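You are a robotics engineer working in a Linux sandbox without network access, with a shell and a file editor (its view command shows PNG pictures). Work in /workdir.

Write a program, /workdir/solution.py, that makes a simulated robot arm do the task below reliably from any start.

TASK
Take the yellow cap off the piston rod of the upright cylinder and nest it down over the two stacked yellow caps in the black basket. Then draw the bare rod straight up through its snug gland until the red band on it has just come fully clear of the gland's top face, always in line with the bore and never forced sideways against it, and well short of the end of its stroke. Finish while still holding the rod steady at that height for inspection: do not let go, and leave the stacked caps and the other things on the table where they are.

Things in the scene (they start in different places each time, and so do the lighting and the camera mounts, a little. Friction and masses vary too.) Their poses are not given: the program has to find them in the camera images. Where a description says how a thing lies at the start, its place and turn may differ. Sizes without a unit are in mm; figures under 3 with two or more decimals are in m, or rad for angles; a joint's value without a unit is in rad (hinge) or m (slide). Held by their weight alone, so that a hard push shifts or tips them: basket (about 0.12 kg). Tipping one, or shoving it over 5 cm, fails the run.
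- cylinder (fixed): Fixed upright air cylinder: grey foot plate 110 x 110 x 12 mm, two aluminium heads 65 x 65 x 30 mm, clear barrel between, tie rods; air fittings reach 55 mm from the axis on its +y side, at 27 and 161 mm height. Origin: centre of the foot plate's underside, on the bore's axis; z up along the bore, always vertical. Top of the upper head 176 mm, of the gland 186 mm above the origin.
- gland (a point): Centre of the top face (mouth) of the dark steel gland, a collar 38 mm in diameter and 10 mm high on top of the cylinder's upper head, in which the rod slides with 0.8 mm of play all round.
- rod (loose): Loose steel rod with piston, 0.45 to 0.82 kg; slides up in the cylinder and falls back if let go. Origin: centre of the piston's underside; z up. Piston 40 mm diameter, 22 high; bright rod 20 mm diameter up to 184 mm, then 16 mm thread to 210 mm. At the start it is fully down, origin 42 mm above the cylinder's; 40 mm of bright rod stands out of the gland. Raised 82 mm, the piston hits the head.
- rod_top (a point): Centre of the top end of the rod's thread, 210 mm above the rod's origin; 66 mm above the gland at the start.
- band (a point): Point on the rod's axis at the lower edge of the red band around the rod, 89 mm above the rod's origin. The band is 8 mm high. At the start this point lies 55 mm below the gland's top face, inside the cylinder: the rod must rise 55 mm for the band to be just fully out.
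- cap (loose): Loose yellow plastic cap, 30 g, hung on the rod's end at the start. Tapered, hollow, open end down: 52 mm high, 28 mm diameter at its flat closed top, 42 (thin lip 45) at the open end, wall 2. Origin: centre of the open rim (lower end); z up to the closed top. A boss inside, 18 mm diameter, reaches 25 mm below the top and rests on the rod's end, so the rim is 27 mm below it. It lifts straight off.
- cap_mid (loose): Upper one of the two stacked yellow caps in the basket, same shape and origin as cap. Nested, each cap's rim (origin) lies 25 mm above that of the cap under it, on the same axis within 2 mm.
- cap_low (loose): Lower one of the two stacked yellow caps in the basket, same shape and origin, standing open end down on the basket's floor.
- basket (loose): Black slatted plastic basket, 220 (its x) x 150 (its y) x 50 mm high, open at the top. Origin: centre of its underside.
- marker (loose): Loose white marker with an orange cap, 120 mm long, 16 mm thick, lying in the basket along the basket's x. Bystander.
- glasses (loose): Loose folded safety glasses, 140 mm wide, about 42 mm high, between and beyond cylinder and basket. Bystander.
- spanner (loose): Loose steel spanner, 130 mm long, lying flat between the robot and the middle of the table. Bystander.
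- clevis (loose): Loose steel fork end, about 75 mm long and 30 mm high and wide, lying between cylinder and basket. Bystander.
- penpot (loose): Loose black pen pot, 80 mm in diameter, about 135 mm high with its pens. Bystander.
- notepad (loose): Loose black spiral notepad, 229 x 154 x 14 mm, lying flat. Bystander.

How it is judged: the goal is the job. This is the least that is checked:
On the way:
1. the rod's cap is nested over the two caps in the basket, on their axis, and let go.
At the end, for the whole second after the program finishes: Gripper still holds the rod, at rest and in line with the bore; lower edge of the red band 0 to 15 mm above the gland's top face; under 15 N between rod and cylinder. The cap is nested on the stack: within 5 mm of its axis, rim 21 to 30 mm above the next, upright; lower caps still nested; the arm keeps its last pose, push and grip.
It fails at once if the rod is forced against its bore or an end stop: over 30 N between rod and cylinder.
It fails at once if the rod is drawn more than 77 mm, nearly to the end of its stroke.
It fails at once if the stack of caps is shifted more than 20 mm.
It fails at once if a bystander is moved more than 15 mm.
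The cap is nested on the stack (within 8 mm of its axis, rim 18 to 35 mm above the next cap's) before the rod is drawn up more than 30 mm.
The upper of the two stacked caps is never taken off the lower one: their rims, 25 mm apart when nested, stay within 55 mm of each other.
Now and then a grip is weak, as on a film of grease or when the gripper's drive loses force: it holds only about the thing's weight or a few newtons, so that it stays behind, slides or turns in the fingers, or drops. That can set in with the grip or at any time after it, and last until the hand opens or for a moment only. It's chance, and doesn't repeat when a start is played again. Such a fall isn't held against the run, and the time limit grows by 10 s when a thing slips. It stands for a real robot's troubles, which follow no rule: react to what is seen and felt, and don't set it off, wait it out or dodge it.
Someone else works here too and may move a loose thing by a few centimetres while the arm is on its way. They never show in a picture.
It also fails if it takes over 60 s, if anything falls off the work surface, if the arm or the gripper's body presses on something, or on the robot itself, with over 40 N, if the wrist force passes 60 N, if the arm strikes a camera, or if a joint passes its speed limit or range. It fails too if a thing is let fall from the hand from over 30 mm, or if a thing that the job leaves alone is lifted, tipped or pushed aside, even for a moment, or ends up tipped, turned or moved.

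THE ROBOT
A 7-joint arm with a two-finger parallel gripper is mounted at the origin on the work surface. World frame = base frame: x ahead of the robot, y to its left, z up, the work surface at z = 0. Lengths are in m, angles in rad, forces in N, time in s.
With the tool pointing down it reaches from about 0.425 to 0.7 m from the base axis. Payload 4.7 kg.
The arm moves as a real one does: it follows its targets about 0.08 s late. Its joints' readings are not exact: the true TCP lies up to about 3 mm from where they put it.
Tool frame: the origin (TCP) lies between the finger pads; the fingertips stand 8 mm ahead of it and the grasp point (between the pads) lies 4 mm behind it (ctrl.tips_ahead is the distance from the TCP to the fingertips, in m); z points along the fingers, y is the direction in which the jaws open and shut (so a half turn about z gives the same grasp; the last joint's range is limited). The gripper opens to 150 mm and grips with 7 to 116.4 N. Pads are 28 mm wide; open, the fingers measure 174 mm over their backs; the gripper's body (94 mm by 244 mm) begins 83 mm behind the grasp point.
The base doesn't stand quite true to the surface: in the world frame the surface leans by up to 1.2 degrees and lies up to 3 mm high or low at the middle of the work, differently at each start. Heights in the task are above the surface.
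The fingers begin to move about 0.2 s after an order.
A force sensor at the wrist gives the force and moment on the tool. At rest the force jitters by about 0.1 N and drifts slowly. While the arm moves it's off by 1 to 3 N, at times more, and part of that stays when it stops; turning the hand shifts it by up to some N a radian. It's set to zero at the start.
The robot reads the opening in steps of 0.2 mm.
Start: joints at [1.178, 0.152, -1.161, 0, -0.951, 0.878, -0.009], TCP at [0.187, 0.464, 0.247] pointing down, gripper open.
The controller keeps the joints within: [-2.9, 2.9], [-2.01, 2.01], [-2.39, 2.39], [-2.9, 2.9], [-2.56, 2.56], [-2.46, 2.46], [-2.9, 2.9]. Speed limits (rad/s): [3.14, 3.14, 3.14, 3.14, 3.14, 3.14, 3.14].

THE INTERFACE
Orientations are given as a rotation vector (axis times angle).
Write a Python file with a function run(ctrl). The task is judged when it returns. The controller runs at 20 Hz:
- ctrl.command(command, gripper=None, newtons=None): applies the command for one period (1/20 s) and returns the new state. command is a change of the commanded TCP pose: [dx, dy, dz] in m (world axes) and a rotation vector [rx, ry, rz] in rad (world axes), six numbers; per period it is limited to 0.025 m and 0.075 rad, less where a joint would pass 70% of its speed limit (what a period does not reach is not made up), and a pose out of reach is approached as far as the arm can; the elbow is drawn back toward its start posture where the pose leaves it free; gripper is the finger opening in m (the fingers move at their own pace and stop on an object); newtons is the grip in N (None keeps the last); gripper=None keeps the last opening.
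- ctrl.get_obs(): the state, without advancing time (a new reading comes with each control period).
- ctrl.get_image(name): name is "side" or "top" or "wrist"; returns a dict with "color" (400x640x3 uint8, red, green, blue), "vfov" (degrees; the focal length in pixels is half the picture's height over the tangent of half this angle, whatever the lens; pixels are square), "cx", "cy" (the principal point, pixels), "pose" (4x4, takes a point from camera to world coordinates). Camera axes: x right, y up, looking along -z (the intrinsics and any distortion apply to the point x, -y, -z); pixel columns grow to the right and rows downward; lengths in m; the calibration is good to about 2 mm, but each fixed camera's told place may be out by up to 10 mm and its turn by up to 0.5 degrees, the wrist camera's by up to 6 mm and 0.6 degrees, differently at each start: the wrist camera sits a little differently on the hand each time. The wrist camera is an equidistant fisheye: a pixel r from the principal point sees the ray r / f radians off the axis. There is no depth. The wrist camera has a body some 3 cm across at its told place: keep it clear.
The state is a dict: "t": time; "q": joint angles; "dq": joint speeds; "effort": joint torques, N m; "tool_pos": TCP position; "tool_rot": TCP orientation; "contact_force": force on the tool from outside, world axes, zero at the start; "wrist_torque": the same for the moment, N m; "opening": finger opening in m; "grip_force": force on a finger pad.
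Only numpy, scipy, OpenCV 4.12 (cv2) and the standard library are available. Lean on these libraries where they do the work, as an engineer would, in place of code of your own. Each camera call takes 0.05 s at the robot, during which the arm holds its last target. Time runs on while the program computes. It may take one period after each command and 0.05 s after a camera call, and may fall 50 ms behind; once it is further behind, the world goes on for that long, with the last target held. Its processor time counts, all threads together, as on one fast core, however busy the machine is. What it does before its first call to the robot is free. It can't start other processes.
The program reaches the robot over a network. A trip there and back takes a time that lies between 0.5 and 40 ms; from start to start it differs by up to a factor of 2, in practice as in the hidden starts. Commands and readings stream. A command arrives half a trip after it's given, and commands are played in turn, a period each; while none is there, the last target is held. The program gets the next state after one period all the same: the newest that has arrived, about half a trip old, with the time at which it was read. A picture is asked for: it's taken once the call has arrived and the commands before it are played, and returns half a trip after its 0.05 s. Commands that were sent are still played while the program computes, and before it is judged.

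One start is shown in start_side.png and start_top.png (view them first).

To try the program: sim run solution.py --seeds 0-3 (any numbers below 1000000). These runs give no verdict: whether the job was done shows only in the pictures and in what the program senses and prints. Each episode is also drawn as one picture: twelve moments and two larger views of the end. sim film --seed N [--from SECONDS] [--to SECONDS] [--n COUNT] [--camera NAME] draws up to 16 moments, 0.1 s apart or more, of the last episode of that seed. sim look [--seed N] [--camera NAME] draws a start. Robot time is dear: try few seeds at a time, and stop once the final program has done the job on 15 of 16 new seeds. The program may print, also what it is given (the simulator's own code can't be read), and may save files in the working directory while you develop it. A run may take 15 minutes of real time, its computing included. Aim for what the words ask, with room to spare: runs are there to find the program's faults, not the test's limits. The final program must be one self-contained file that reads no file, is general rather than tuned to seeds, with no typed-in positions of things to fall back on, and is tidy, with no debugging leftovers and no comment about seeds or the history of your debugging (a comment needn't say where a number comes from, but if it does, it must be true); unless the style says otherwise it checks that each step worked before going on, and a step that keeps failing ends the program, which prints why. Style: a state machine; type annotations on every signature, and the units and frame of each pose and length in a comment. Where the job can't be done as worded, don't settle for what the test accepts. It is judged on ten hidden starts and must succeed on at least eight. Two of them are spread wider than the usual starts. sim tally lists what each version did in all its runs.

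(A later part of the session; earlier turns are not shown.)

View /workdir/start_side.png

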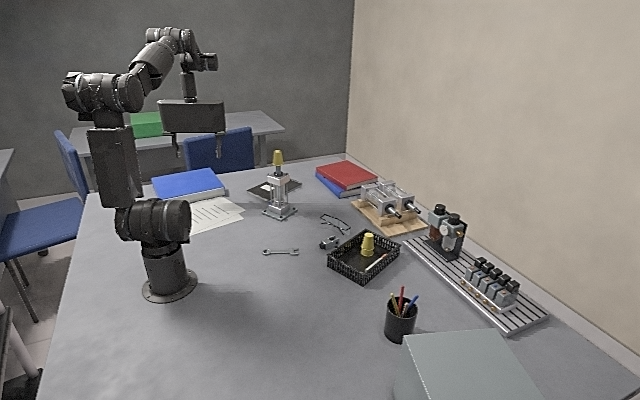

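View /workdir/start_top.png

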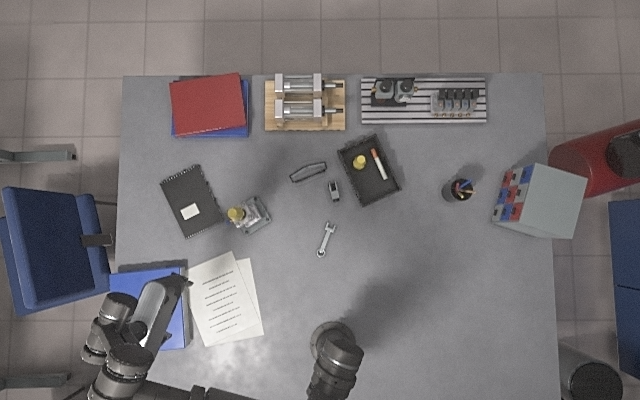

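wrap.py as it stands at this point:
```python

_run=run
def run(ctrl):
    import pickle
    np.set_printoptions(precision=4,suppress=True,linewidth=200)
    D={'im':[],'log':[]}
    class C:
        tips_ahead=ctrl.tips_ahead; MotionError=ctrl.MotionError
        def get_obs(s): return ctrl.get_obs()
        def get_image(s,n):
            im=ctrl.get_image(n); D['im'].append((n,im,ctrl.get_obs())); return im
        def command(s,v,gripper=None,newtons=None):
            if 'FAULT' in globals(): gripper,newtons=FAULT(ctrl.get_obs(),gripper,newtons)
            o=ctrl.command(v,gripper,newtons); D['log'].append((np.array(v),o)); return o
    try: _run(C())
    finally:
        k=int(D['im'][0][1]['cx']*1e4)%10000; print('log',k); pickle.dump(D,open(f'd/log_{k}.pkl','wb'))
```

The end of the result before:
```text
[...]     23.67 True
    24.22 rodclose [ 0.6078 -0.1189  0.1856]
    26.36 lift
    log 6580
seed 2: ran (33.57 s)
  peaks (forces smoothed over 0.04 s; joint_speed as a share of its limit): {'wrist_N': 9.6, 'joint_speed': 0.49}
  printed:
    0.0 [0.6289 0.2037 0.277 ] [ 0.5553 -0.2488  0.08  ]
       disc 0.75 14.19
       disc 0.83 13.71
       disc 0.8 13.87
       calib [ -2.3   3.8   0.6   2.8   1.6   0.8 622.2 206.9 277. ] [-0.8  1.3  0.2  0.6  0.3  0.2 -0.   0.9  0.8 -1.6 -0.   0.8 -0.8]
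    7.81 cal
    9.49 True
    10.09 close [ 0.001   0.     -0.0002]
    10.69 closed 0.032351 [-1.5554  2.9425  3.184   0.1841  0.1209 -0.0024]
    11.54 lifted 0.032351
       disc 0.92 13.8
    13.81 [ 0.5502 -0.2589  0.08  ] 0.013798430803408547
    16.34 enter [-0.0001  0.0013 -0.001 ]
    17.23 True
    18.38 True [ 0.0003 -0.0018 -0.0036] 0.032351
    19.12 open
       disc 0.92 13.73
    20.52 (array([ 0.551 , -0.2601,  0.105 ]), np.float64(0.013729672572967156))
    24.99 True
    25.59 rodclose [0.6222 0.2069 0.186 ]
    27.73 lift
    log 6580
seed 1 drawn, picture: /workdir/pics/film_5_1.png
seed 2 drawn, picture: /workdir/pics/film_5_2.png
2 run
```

```bash
cd /workdir; sed -i "s/int(D\['im'\]\[0\]\[1\]\['cx'\]\*1e4)/int(D['im'][0][1]['pose'][0,3]*1e7)/" wrap.py; cat > lg.py <<'E'
import pickle,sys,numpy as np
from scipy.spatial.transform import Rotation as Ro
np.set_printoptions(precision=2,suppress=True,linewidth=200,floatmode='fixed',sign=' ')
D=pickle.load(open(f'd/log_{sys.argv[1]}.pkl','rb'));a,b,k=map(float,sys.argv[2:5]);p0=None;c=np.zeros(6)
for i,(v,o) in enumerate(D['log']):
  if a<=o['t']<=b:
    if p0 is None:p0=o['tool_pos']
    c+=v
    if i%k==0:print('%.2f'%o['t'],c[:3]*1e3,(o['tool_pos']-p0)*1e3,Ro.from_rotvec(o['tool_rot']).apply([0,0,-1e3])[:2].round(),o['contact_force'],o['wrist_torque'][:2],'%.1f %.1f'%(o['opening']*1e3,o['grip_force']))
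E
python3 lg.py 6580 10 11.3 2;echo; python3 lg.py 6580 16.3 19.2 2; echo; python3 lg.py 6580 25.3 33 2
python3 -c "
import pickle,dev,cv2,numpy as np
D=pickle.load(open('d/log_6580.pkl','rb'));I=[]
for n,im,o in D['im']:
  if n=='side' or o['t']>20:
    P=dev.Picture(im,n=='wrist',np.zeros(6));c=P.project(np.array([.6222,.2069,.2] if not 14<o['t']<21 else [.55,-.259,.1]));w=60 if n!='wrist' else 150
    I.append(cv2.resize(cv2.getRectSubPix(im['color'],(w,w),tuple(c.round()+.5))[...,::-1],(420,420),interpolation=0))
I+=[I[0]*0]*3
cv2.imwrite('d/m.png',np.vstack([np.hstack(I[i:i+4]) for i in (0,4,8)]))"
```

View /workdir/d/m.png

View /workdir/pics/film_5_1.png

```text
10.06 [ 0.00  0.00  0.00] [ 0.04 -0.02 -0.41] [-1.00 -2.00] [-0.84  1.24 -0.15] [ 0.03  0.04] 65.1 0.0
10.16 [ 0.00  0.00  0.00] [ 0.19 -0.05 -0.21] [-2.00 -2.00] [-0.90  0.99  0.47] [ 0.03  0.01] 65.1 0.0
10.26 [-0.18  0.10 -0.04] [-0.03 -0.01 -0.42] [-1.00 -2.00] [-0.79  1.17  0.01] [ 0.04  0.04] 65.1 0.0
10.36 [-0.30  0.19 -0.06] [-0.12 -0.01 -0.45] [-1.00 -2.00] [-0.60  1.80  0.25] [ 0.10  0.01] 65.1 0.0
10.46 [-0.30  0.19 -0.06] [-0.36 -0.37 -0.54] [-0.00 -1.00] [-0.95  1.18  0.27] [ 0.02  0.03] 65.1 0.0
10.56 [-0.30  0.19 -0.06] [-0.46 -0.29 -0.67] [ 0.00 -1.00] [-0.91  1.12 -0.21] [ 0.03  0.03] 65.1 0.0
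10.66 [-0.30  0.19 -0.06] [-0.55 -0.30 -0.66] [ 0.00 -1.00] [-0.90  1.26  0.31] [ 0.04  0.04] 57.6 0.0
10.76 [-0.30  0.19 -0.06] [-0.68 -0.29 -0.79] [ 1.00 -1.00] [-1.05  1.21 -0.08] [ 0.03  0.03] 37.6 0.0
10.86 [-0.30  0.19 -0.06] [-0.73 -0.30 -0.84] [ 1.00 -1.00] [-0.66  1.31  0.18] [ 0.03  0.01] 32.0 14.9
10.96 [-0.30  0.19 -0.06] [-0.80 -0.30 -0.85] [ 1.00 -1.00] [-0.66  1.40  0.56] [ 0.02  0.02] 32.0 14.9
11.06 [-0.30  0.19  1.58] [-0.84 -0.28 -0.84] [ 1.00 -1.00] [-0.68  1.15  0.69] [ 0.02 -0.02] 32.0 14.9
11.16 [-0.30  0.19  6.31] [-0.87 -0.27 -0.41] [ 1.00 -1.00] [-0.46  1.00 -2.49] [ 0.03  0.00] 32.0 14.8
11.26 [-0.30  0.19 13.55] [-0.88 -0.25  6.81] [-3.00  0.00] [-0.92  1.70  0.29] [ 0.04  0.08] 32.0 14.8

16.30 [ 0.00  0.00 -1.39] [ 0.00  0.00  0.00] [-1.00 -1.00] [-0.92  1.32  0.32] [ 0.02  0.00] 32.0 14.8
16.40 [ 0.00  0.00 -5.52] [-0.66 -0.33 -2.42] [ 1.00 -1.00] [-1.10  1.11  0.20] [ 0.03  0.04] 32.0 14.8
16.50 [  0.00   0.00 -10.93] [-1.12 -0.69 -6.79] [ 2.00 -0.00] [-1.46  0.57 -0.32] [ 0.02  0.04] 32.0 14.8
16.60 [  0.00   0.00 -16.78] [ -0.71  -1.01 -12.15] [ 1.00  0.00] [-1.21  0.84 -0.40] [ 0.03  0.03] 32.0 14.8
16.70 [  0.00   0.00 -22.19] [ -0.72  -1.07 -18.04] [ 1.00  0.00] [-1.07  1.01 -0.39] [ 0.03  0.04] 32.0 14.8
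16.80 [  0.00   0.00 -26.33] [ -0.67  -1.11 -23.41] [ 1.00  1.00] [-1.15  0.96 -0.45] [ 0.03  0.04] 32.0 14.8
16.90 [  0.00   0.00 -28.57] [ -0.65  -1.12 -27.48] [ 1.00  1.00] [-0.76  0.67 -0.69] [ 0.03  0.03] 32.0 14.8
17.00 [  0.00   0.00 -29.61] [ -0.59  -1.13 -29.63] [ 1.00  1.00] [-1.25  0.86 -0.24] [ 0.03  0.04] 32.0 14.8
17.10 [  0.00   0.00 -31.11] [ -0.14  -1.03 -30.47] [ 0.00  0.00] [-1.07  1.10 -0.03] [ 0.04  0.01] 32.0 14.8
17.20 [  0.00   0.00 -32.61] [ -0.28  -1.07 -32.01] [ 0.00  0.00] [-1.26  1.17 -0.63] [ 0.04  0.05] 32.0 14.8
17.30 [  0.00   0.00 -34.11] [ -0.30  -1.06 -33.56] [ 0.00  0.00] [-1.11  0.76 -0.33] [ 0.03  0.03] 32.0 14.8
17.40 [  0.00   0.00 -35.61] [ -0.32  -1.07 -35.07] [ 0.00  0.00] [-1.11  0.52 -0.52] [ 0.04  0.04] 32.0 14.8
17.50 [  0.00   0.00 -37.11] [ -0.31  -1.07 -36.59] [ 0.00  0.00] [-0.95  1.02 -0.40] [ 0.03  0.04] 32.0 14.8
17.60 [  0.00   0.00 -37.86] [  0.04  -0.97 -37.31] [-1.00  0.00] [-1.78  0.75  5.42] [-0.02  0.27] 32.0 15.2
17.70 [  0.00   0.00 -37.86] [  0.08  -0.97 -37.44] [-1.00  0.00] [-2.38  0.77  8.30] [-0.04  0.40] 32.0 15.4
17.80 [  0.00   0.00 -37.86] [  0.09  -0.97 -37.43] [-1.00  0.00] [-2.69  0.65  8.15] [-0.05  0.39] 32.0 15.4
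17.90 [  0.00   0.00 -37.86] [  0.13  -0.95 -38.59] [-1.00  0.00] [-0.16  1.37 -0.64] [ 0.04 -0.03] 39.5 0.0
18.00 [  0.00   0.00 -37.86] [ -0.29  -1.06 -38.98] [ 0.00  0.00] [-0.79  1.20  0.28] [ 0.04 -0.02] 58.5 0.0
18.10 [  0.00   0.00 -37.86] [ -0.43  -1.10 -39.08] [ 1.00  0.00] [-0.89  0.99 -0.16] [ 0.05  0.02] 64.1 0.0
18.20 [  0.00   0.00 -37.86] [ -0.43  -1.10 -39.04] [ 1.00  0.00] [-1.07  0.84  0.31] [ 0.03  0.05] 64.9 0.0
18.30 [  0.00   0.00 -37.86] [ -0.39  -1.09 -38.99] [ 1.00  0.00] [-1.19  0.79  0.26] [ 0.02  0.06] 65.1 0.0
18.40 [  0.00   0.00 -35.83] [ -0.45  -1.11 -39.05] [ 1.00  0.00] [-1.09  0.60 -0.02] [ 0.02  0.06] 65.1 0.0
18.50 [  0.00   0.00 -20.60] [ -0.56  -1.15 -39.03] [ 1.00  1.00] [-0.88  0.93 -0.36] [ 0.04 -0.04] 65.1 0.0
18.60 [ 0.00  0.00  5.03] [ -4.18  -2.13 -29.69] [ 13.00   4.00] [-2.13  0.78 -3.92] [ 0.02  0.03] 65.1 0.0
18.70 [  0.00   0.00  32.91] [-2.46 -1.63 -3.04] [ 10.00   3.00] [-0.39 -0.46  0.22] [ 0.04 -0.03] 65.1 0.0
18.80 [  0.00   0.00  54.20] [-0.59 -1.12 25.47] [ 5.00  2.00] [-1.09  1.28  1.78] [ 0.03  0.03] 65.1 0.0
18.90 [  0.00   0.00  62.14] [ 0.45 -0.85 47.36] [ 2.00  1.00] [-0.92  0.09  3.29] [ 0.03  0.02] 65.1 0.0
19.00 [-2.24  7.20 62.14] [ 0.26 -0.90 56.48] [ 2.00  1.00] [-1.17  1.15  1.26] [ 0.03  0.01] 65.1 0.0
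19.10 [-8.24 26.52 62.14] [-1.72 -0.56 57.11] [ 6.00  3.00] [-0.70 -0.68 -0.45] [-0.08  0.00] 65.1 0.0
19.20 [-16.11  51.81  62.14] [-6.39 15.23 57.96] [  3.00  10.00] [-1.00 -2.15 -0.16] [-0.17 -0.09] 65.1 0.0

25.36 [ 0.00  0.00  0.00] [-0.06  0.00 -0.00] [ 1.00  0.00] [-2.07  1.59 -1.46] [ 0.06  0.29] 19.6 13.1
25.46 [-0.00  0.00  0.00] [ 0.36 -0.08  0.00] [ 1.00  0.00] [-2.13  1.41 -0.05] [ 0.11  0.41] 19.4 19.3
25.56 [-0.01  0.00  0.00] [ 0.47 -0.08  0.00] [ 1.00  0.00] [-2.30  1.48  0.79] [ 0.11  0.51] 19.4 25.4
25.66 [-0.03  0.00  0.00] [ 0.54 -0.11 -0.01] [ 1.00  0.00] [-2.75  1.56  1.79] [ 0.15  0.59] 19.3 31.6
25.76 [-0.08  0.00  0.00] [ 0.56 -0.12 -0.01] [ 1.00  0.00] [-2.95  1.56  2.71] [ 0.17  0.68] 19.3 37.7
25.86 [-0.14  0.00  0.00] [ 0.57 -0.12 -0.01] [ 1.00  0.00] [-3.18  1.74  3.37] [ 0.18  0.76] 19.1 43.9
25.96 [-0.21  0.00  0.00] [ 0.57 -0.13 -0.04] [ 1.00  0.00] [-3.33  1.78  3.96] [ 0.20  0.82] 19.1 50.0
26.06 [-0.29  0.00  0.00] [ 0.57 -0.12 -0.03] [ 0.00  0.00] [-3.15  1.73  4.40] [ 0.20  0.86] 19.1 50.0
26.16 [-0.37  0.00  0.00] [ 0.58 -0.12 -0.02] [ 0.00  0.00] [-3.55  1.68  4.83] [ 0.21  0.91] 19.1 50.0
26.26 [-0.46  0.00  0.00] [ 0.59 -0.14 -0.05] [ 0.00  0.00] [-3.65  1.91  5.22] [ 0.23  0.92] 19.1 50.1
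26.36 [-0.56  0.00  0.00] [ 0.58 -0.13 -0.05] [ 0.00  0.00] [-3.64  1.93  5.47] [ 0.22  0.94] 19.1 50.1
26.46 [-0.67  0.00  0.15] [ 0.59 -0.12 -0.05] [-0.00  0.00] [-3.65  1.73  5.99] [ 0.22  0.93] 19.1 50.1
26.56 [-0.77  0.00  0.59] [ 0.57 -0.13 -0.04] [-0.00  0.00] [-3.59  1.70  5.95] [ 0.22  0.88] 19.1 50.1
26.66 [-0.86  0.00  1.31] [ 0.52 -0.11 -0.03] [-0.00  0.00] [-3.07  1.64  6.13] [ 0.20  0.79] 19.1 50.1
26.76 [-0.94  0.00  2.32] [ 0.46 -0.09 -0.03] [ 0.00  0.00] [-2.94  1.62  2.78] [ 0.18  0.69] 19.1 50.0
26.86 [-0.98  0.00  3.60] [ 0.44 -0.08 -0.02] [ 1.00  0.00] [-2.69  1.63 -2.00] [ 0.13  0.47] 19.1 49.9
26.96 [-1.01  0.00  5.14] [ 0.40 -0.08  0.15] [ 1.00  0.00] [-1.84  1.41 -8.18] [ 0.08  0.24] 19.1 49.9
27.06 [-1.01  0.00  6.92] [ 0.40 -0.08  2.36] [ 1.00  0.00] [-1.73  1.96 -7.25] [ 0.06  0.21] 19.1 49.9
27.16 [-1.01  0.00  8.93] [ 0.42 -0.08  5.11] [ 0.00  0.00] [-1.05  1.22 -7.37] [ 0.05  0.17] 19.1 49.9
27.26 [-1.01  0.00 11.15] [ 0.37 -0.07  7.86] [-0.00  0.00] [-0.97  1.06 -6.34] [ 0.10  0.35] 19.1 50.0
27.36 [-1.02  0.00 13.56] [-0.01  0.00 10.51] [ 0.00  0.00] [-1.83  1.08 -7.15] [ 0.06  0.27] 18.9 50.0
27.46 [-1.02  0.00 16.12] [ 0.12 -0.03 12.78] [ 0.00  0.00] [-1.68  1.17 -8.51] [ 0.03  0.16] 18.7 50.0
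27.56 [-1.02  0.00 18.83] [ 0.11 -0.02 15.36] [ 0.00  0.00] [-0.81  0.99 -7.42] [ 0.04  0.14] 18.7 50.0
27.66 [-1.02  0.00 21.65] [ 0.13 -0.03 18.27] [-0.00  0.00] [-1.16  0.76 -7.70] [ 0.04  0.13] 18.7 50.0
27.76 [-1.02  0.00 24.55] [ 0.09 -0.02 21.12] [ 0.00  0.00] [-1.48  0.93 -7.45] [ 0.04  0.09] 18.7 50.0
27.86 [-1.02  0.00 27.51] [ 0.06 -0.02 24.05] [ 0.00  0.00] [-1.08  1.36 -7.43] [ 0.04  0.07] 18.7 50.0
27.96 [-1.02  0.00 30.50] [ 0.02 -0.01 27.01] [ 0.00  0.00] [-1.09  1.21 -6.84] [ 0.03  0.06] 18.7 50.0
28.06 [-1.02  0.00 33.49] [-0.05  0.01 29.98] [ 0.00  0.00] [-1.24  1.25 -7.53] [ 0.02  0.07] 18.7 50.0
28.16 [-1.02  0.00 36.45] [-0.13  0.02 32.95] [ 1.00  0.00] [-1.14  1.70 -7.39] [ 0.02  0.06] 18.7 50.0
28.26 [-1.02  0.00 39.35] [-0.25  0.05 35.87] [ 1.00  0.00] [-1.33  0.76 -7.29] [ 0.03  0.07] 18.7 50.0
28.36 [-1.02  0.00 42.17] [-0.40  0.08 38.74] [ 1.00  0.00] [-0.50  0.76 -7.49] [ 0.03  0.06] 18.7 50.0
28.46 [-1.02  0.00 44.88] [-0.58  0.12 41.52] [ 2.00  0.00] [-0.92  1.05 -7.28] [ 0.04  0.05] 18.7 50.0
28.56 [-1.02  0.00 47.44] [-0.77  0.16 44.14] [ 2.00 -0.00] [-0.90  0.59 -7.36] [ 0.02  0.05] 18.7 50.0
28.66 [-1.02  0.00 49.85] [-0.85  0.16 46.68] [ 2.00 -0.00] [-0.58  0.90 -7.41] [-0.01 -0.05] 18.7 50.0
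28.76 [-1.02  0.00 52.07] [-0.85  0.16 49.02] [ 2.00 -0.00] [-0.59  1.05 -7.21] [-0.01 -0.08] 18.7 50.0
28.86 [-1.02  0.00 54.08] [-0.74  0.15 51.28] [ 2.00 -0.00] [-0.82  1.18 -6.96] [ 0.02  0.03] 18.7 50.0
28.96 [-1.02  0.00 55.86] [-0.71  0.15 53.37] [ 2.00 -0.00] [-0.89  0.89 -7.27] [ 0.02  0.03] 18.7 50.0
29.06 [-1.02  0.00 57.40] [-0.64  0.14 55.18] [ 2.00 -0.00] [-0.82  1.17 -7.67] [ 0.03  0.07] 18.7 50.0
29.16 [-1.02  0.00 58.68] [-0.47  0.10 56.71] [ 2.00  0.00] [-1.01  1.43 -7.58] [ 0.04  0.05] 18.7 50.0
29.26 [-1.02  0.00 59.69] [-0.33  0.06 58.03] [ 1.00  0.00] [-1.26  1.25 -7.54] [ 0.04  0.06] 18.7 50.0
29.36 [-1.02  0.00 60.41] [-0.26  0.05 59.03] [ 1.00  0.00] [-1.01  1.07 -7.31] [ 0.03  0.06] 18.7 50.0
29.46 [-1.02  0.00 60.85] [-0.22  0.03 59.77] [ 1.00  0.00] [-1.02  1.13 -7.18] [ 0.03  0.07] 18.7 50.0
29.56 [-1.02  0.00 61.00] [-0.18  0.05 60.20] [ 1.00  0.00] [-0.68  1.25 -7.23] [ 0.03  0.08] 18.7 50.0
29.66 [-1.02  0.00 61.00] [-0.17  0.04 60.35] [ 1.00  0.00] [-0.92  1.17 -7.22] [ 0.03  0.07] 18.7 50.0
29.76 [-1.02  0.00 61.00] [-0.13  0.03 60.36] [ 1.00  0.00] [-1.15  1.10 -7.44] [ 0.03  0.07] 18.7 50.0
29.86 [-1.02  0.00 61.00] [-0.00  0.01 60.43] [ 0.00  0.00] [-0.91  1.20 -7.15] [ 0.04  0.06] 18.7 50.0
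29.96 [-1.02  0.00 61.00] [  0.04   0.00  60.47] [ 0.00  0.00] [-1.00  1.20 -7.37] [ 0.03  0.07] 18.7 50.0
30.06 [-1.02  0.00 61.00] [ 0.11 -0.03 60.49] [ 0.00  0.00] [-1.03  1.10 -7.23] [ 0.03  0.06] 18.7 50.0
30.16 [-1.02  0.00 61.00] [ 0.16 -0.02 60.55] [ 0.00  0.00] [-1.27  1.11 -7.37] [ 0.03  0.08] 18.7 50.0
30.26 [-1.02  0.00 61.00] [ 0.22 -0.04 60.58] [-0.00  0.00] [-1.29  1.10 -7.36] [ 0.02  0.07] 18.7 50.0
30.36 [-1.02  0.00 61.00] [ 0.27 -0.05 60.61] [-0.00  0.00] [-1.09  1.27 -7.39] [ 0.03  0.08] 18.7 50.0
30.46 [-1.02  0.00 61.00] [ 0.28 -0.22 60.63] [-0.00  1.00] [-1.00  1.04 -7.57] [ 0.02  0.07] 18.7 50.0
30.56 [-1.02  0.00 61.00] [ 0.23 -0.52 60.66] [-0.00  1.00] [-1.10  1.35 -7.32] [ 0.05  0.10] 18.7 50.0
```

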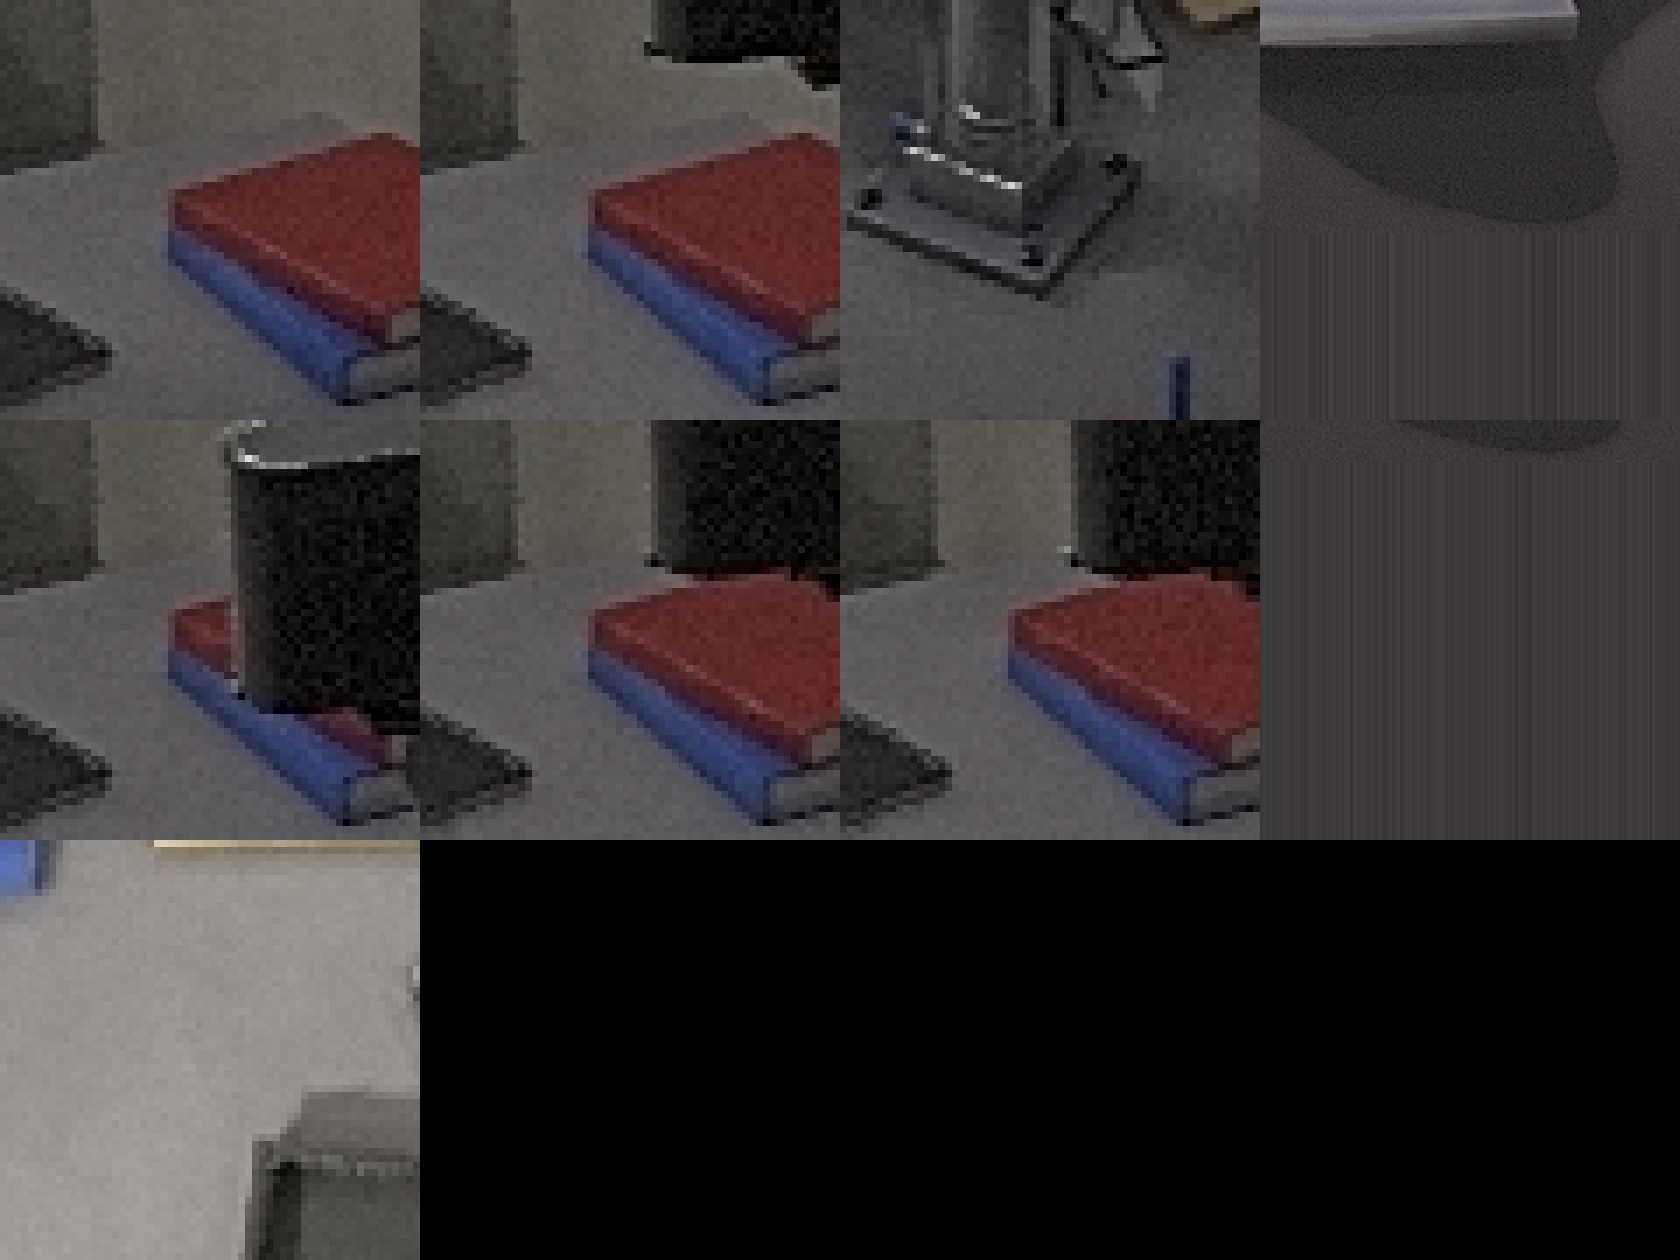

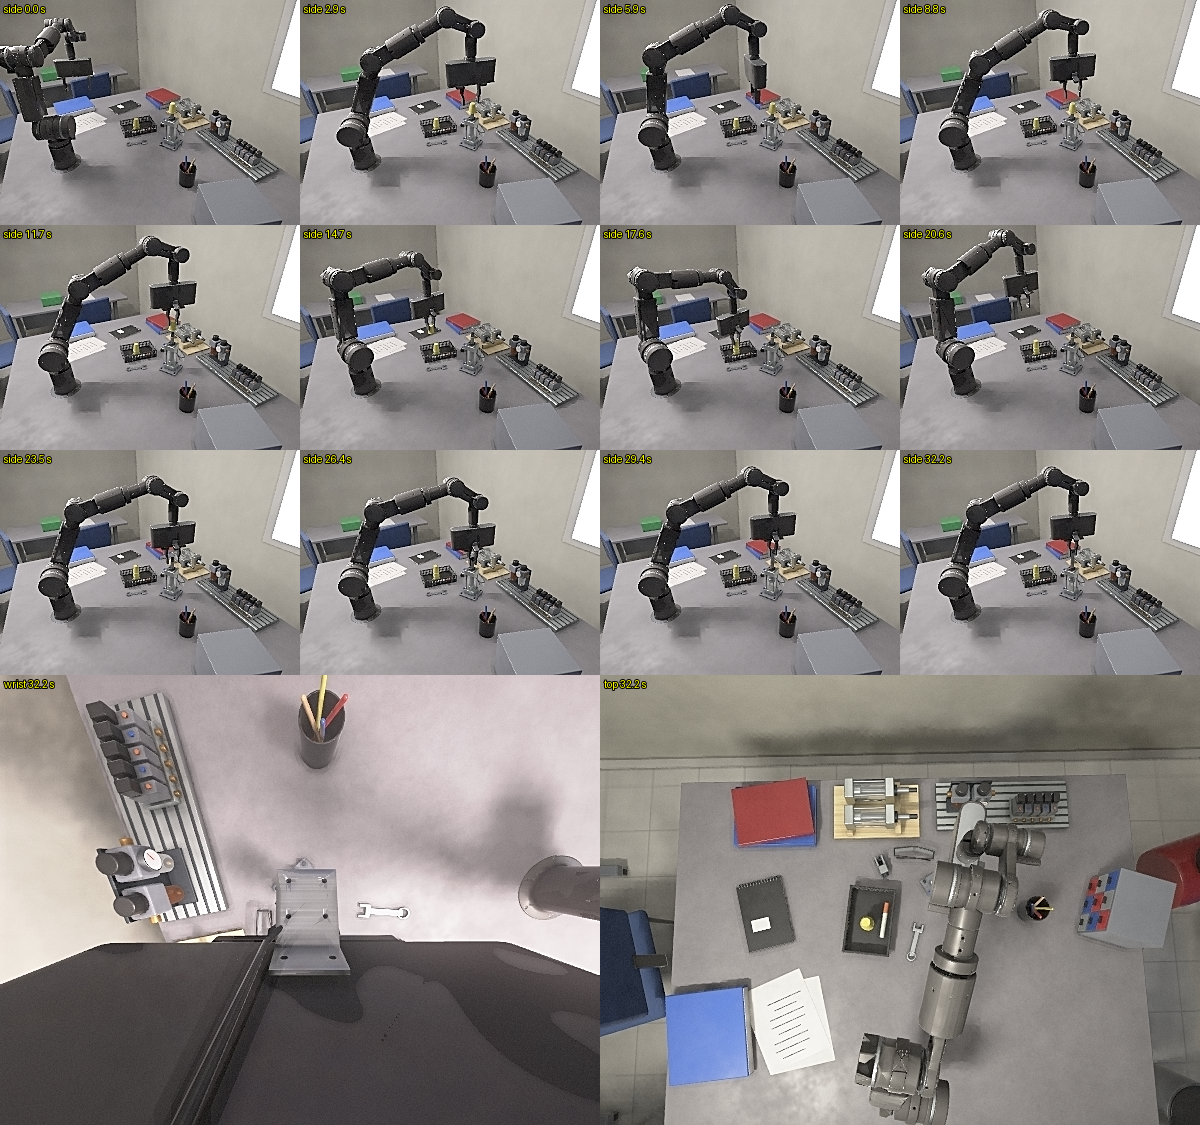

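```bash
cd /workdir; python3 lg.py 6580 24 25.4 1; python3 -c "
import pickle,dev,cv2,numpy as np
D=pickle.load(open('d/log_6580.pkl','rb'));I=[]
for n,im,o in D['im']:
  if n=='side' or 19<o['t']<25:
    P=dev.Picture(im,n=='wrist',np.zeros(6));c=P.project(np.array([.6078,-.1189,.22] if not 14<o['t']<21 else [.477,.135,.1]));w=60 if n!='wrist' else 140
    I.append(cv2.convertScaleAbs(cv2.resize(cv2.getRectSubPix(im['color'],(w,w),tuple(c.round()+.5))[...,::-1],(420,420),interpolation=0),alpha=2 if n=='side' else 1))
cv2.imwrite('d/m.png',np.vstack([np.hstack(I[i:i+4]) for i in (0,4)]))"
```

View /workdir/d/m.png

```text
24.02 [-0.01  0.02  0.03] [ 0.00  0.00  0.00] [ 1.00 -1.00] [-0.89  1.43  0.05] [ 0.03  0.04] 49.9 0.0
24.07 [-0.01  0.02  0.03] [-0.04 -0.04 -0.08] [ 1.00 -1.00] [-0.88  1.30 -0.00] [ 0.04  0.02] 49.9 0.0
24.12 [-0.01  0.02  0.03] [-0.17 -0.03 -0.19] [ 1.00 -1.00] [-0.95  1.16 -0.20] [ 0.02  0.02] 49.9 0.0
24.17 [-0.01  0.02  0.03] [-0.23 -0.06 -0.16] [ 1.00 -1.00] [-1.08  1.35  0.11] [ 0.04  0.04] 49.9 0.0
24.22 [-0.01  0.02  0.03] [-0.27 -0.07 -0.20] [ 1.00 -1.00] [-1.07  1.40  0.28] [ 0.03  0.02] 49.9 0.0
24.36 [-0.01  0.02  0.03] [-0.41 -0.06 -0.27] [ 1.00 -1.00] [-0.95  1.11  0.13] [ 0.04  0.04] 49.9 0.0
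24.41 [-0.01  0.02  0.03] [-0.43 -0.06 -0.32] [ 1.00 -1.00] [-0.96  1.27 -0.03] [ 0.04  0.03] 49.9 0.0
24.46 [-0.01  0.02  0.03] [-0.51 -0.04 -0.35] [ 2.00 -1.00] [-1.08  1.18  0.15] [ 0.03  0.03] 49.9 0.0
24.51 [-0.01  0.02  0.03] [-0.57 -0.11 -0.36] [ 2.00 -1.00] [-0.54  1.61 -0.01] [ 0.08  0.02] 49.9 0.0
24.56 [-0.01  0.02  0.03] [-0.69 -0.41 -0.40] [ 2.00 -0.00] [-1.18  1.19  0.02] [ 0.03  0.04] 49.2 0.0
24.61 [-0.01  0.02  0.03] [-0.80 -0.60 -0.45] [ 2.00 -0.00] [-0.73  1.14  0.15] [ 0.03  0.03] 42.6 0.0
24.66 [-0.01  0.02  0.03] [-0.87 -0.67 -0.46] [ 2.00 -0.00] [-0.88  1.18 -0.08] [ 0.04  0.02] 35.0 0.0
24.71 [-0.01  0.02  0.03] [-0.92 -0.64 -0.50] [ 2.00 -0.00] [-0.90  1.37 -0.06] [ 0.03  0.03] 31.4 0.0
24.76 [-0.01  0.02  0.03] [-0.98 -0.62 -0.54] [ 2.00 -0.00] [-0.74  1.40 -0.05] [ 0.05  0.02] 29.5 0.0
24.81 [-0.01  0.02  0.03] [-1.03 -0.63 -0.56] [ 2.00 -0.00] [-0.68  1.26  0.14] [ 0.04  0.03] 28.2 0.0
24.86 [-0.01  0.02  0.03] [-1.07 -0.61 -0.59] [ 3.00 -0.00] [-0.82  1.15  0.30] [ 0.04  0.02] 27.1 0.0
24.91 [-0.01  0.02  0.03] [-1.13 -0.59 -0.64] [ 3.00 -0.00] [-0.86  1.15 -0.03] [ 0.04  0.03] 26.2 0.0
24.96 [-0.01  0.02  0.03] [-1.11 -0.62 -0.52] [ 3.00 -0.00] [-0.57  1.17 -0.46] [ 0.02  0.02] 25.1 0.0
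25.01 [-0.01  0.02  0.03] [-0.92 -0.64 -0.05] [ 2.00 -0.00] [-0.57  0.92  0.05] [ 0.04  0.05] 24.1 0.0
25.06 [-0.01  0.02  0.03] [-0.65 -0.69  0.41] [ 1.00  0.00] [-1.02  1.27  0.32] [ 0.04  0.04] 23.0 0.0
25.11 [-0.01  0.02  0.03] [-0.32 -0.77  0.62] [-0.00  0.00] [-0.25  1.09  0.25] [ 0.04  0.06] 22.1 0.3
25.16 [-0.01  0.02  0.03] [-0.56 -0.72  0.67] [ 1.00  0.00] [-1.62  1.50 -0.31] [ 0.06  0.20] 21.1 0.2
25.21 [-0.01  0.02  0.03] [-0.61 -0.71  0.71] [ 1.00  0.00] [-1.93  1.40 -0.27] [ 0.05  0.10] 20.0 1.0
25.26 [-0.01  0.02  0.03] [-0.81 -0.66  0.69] [ 1.00  0.00] [-1.99  1.56 -0.59] [ 0.09  0.30] 19.8 7.0
25.31 [-0.01  0.02  0.03] [-0.82 -0.67  0.70] [ 1.00  0.00] [-1.42  1.38 -1.33] [ 0.07  0.25] 19.6 10.0
25.36 [-0.01  0.02  0.03] [-0.88 -0.66  0.70] [ 1.00  0.00] [-2.07  1.59 -1.46] [ 0.06  0.29] 19.6 13.1
```

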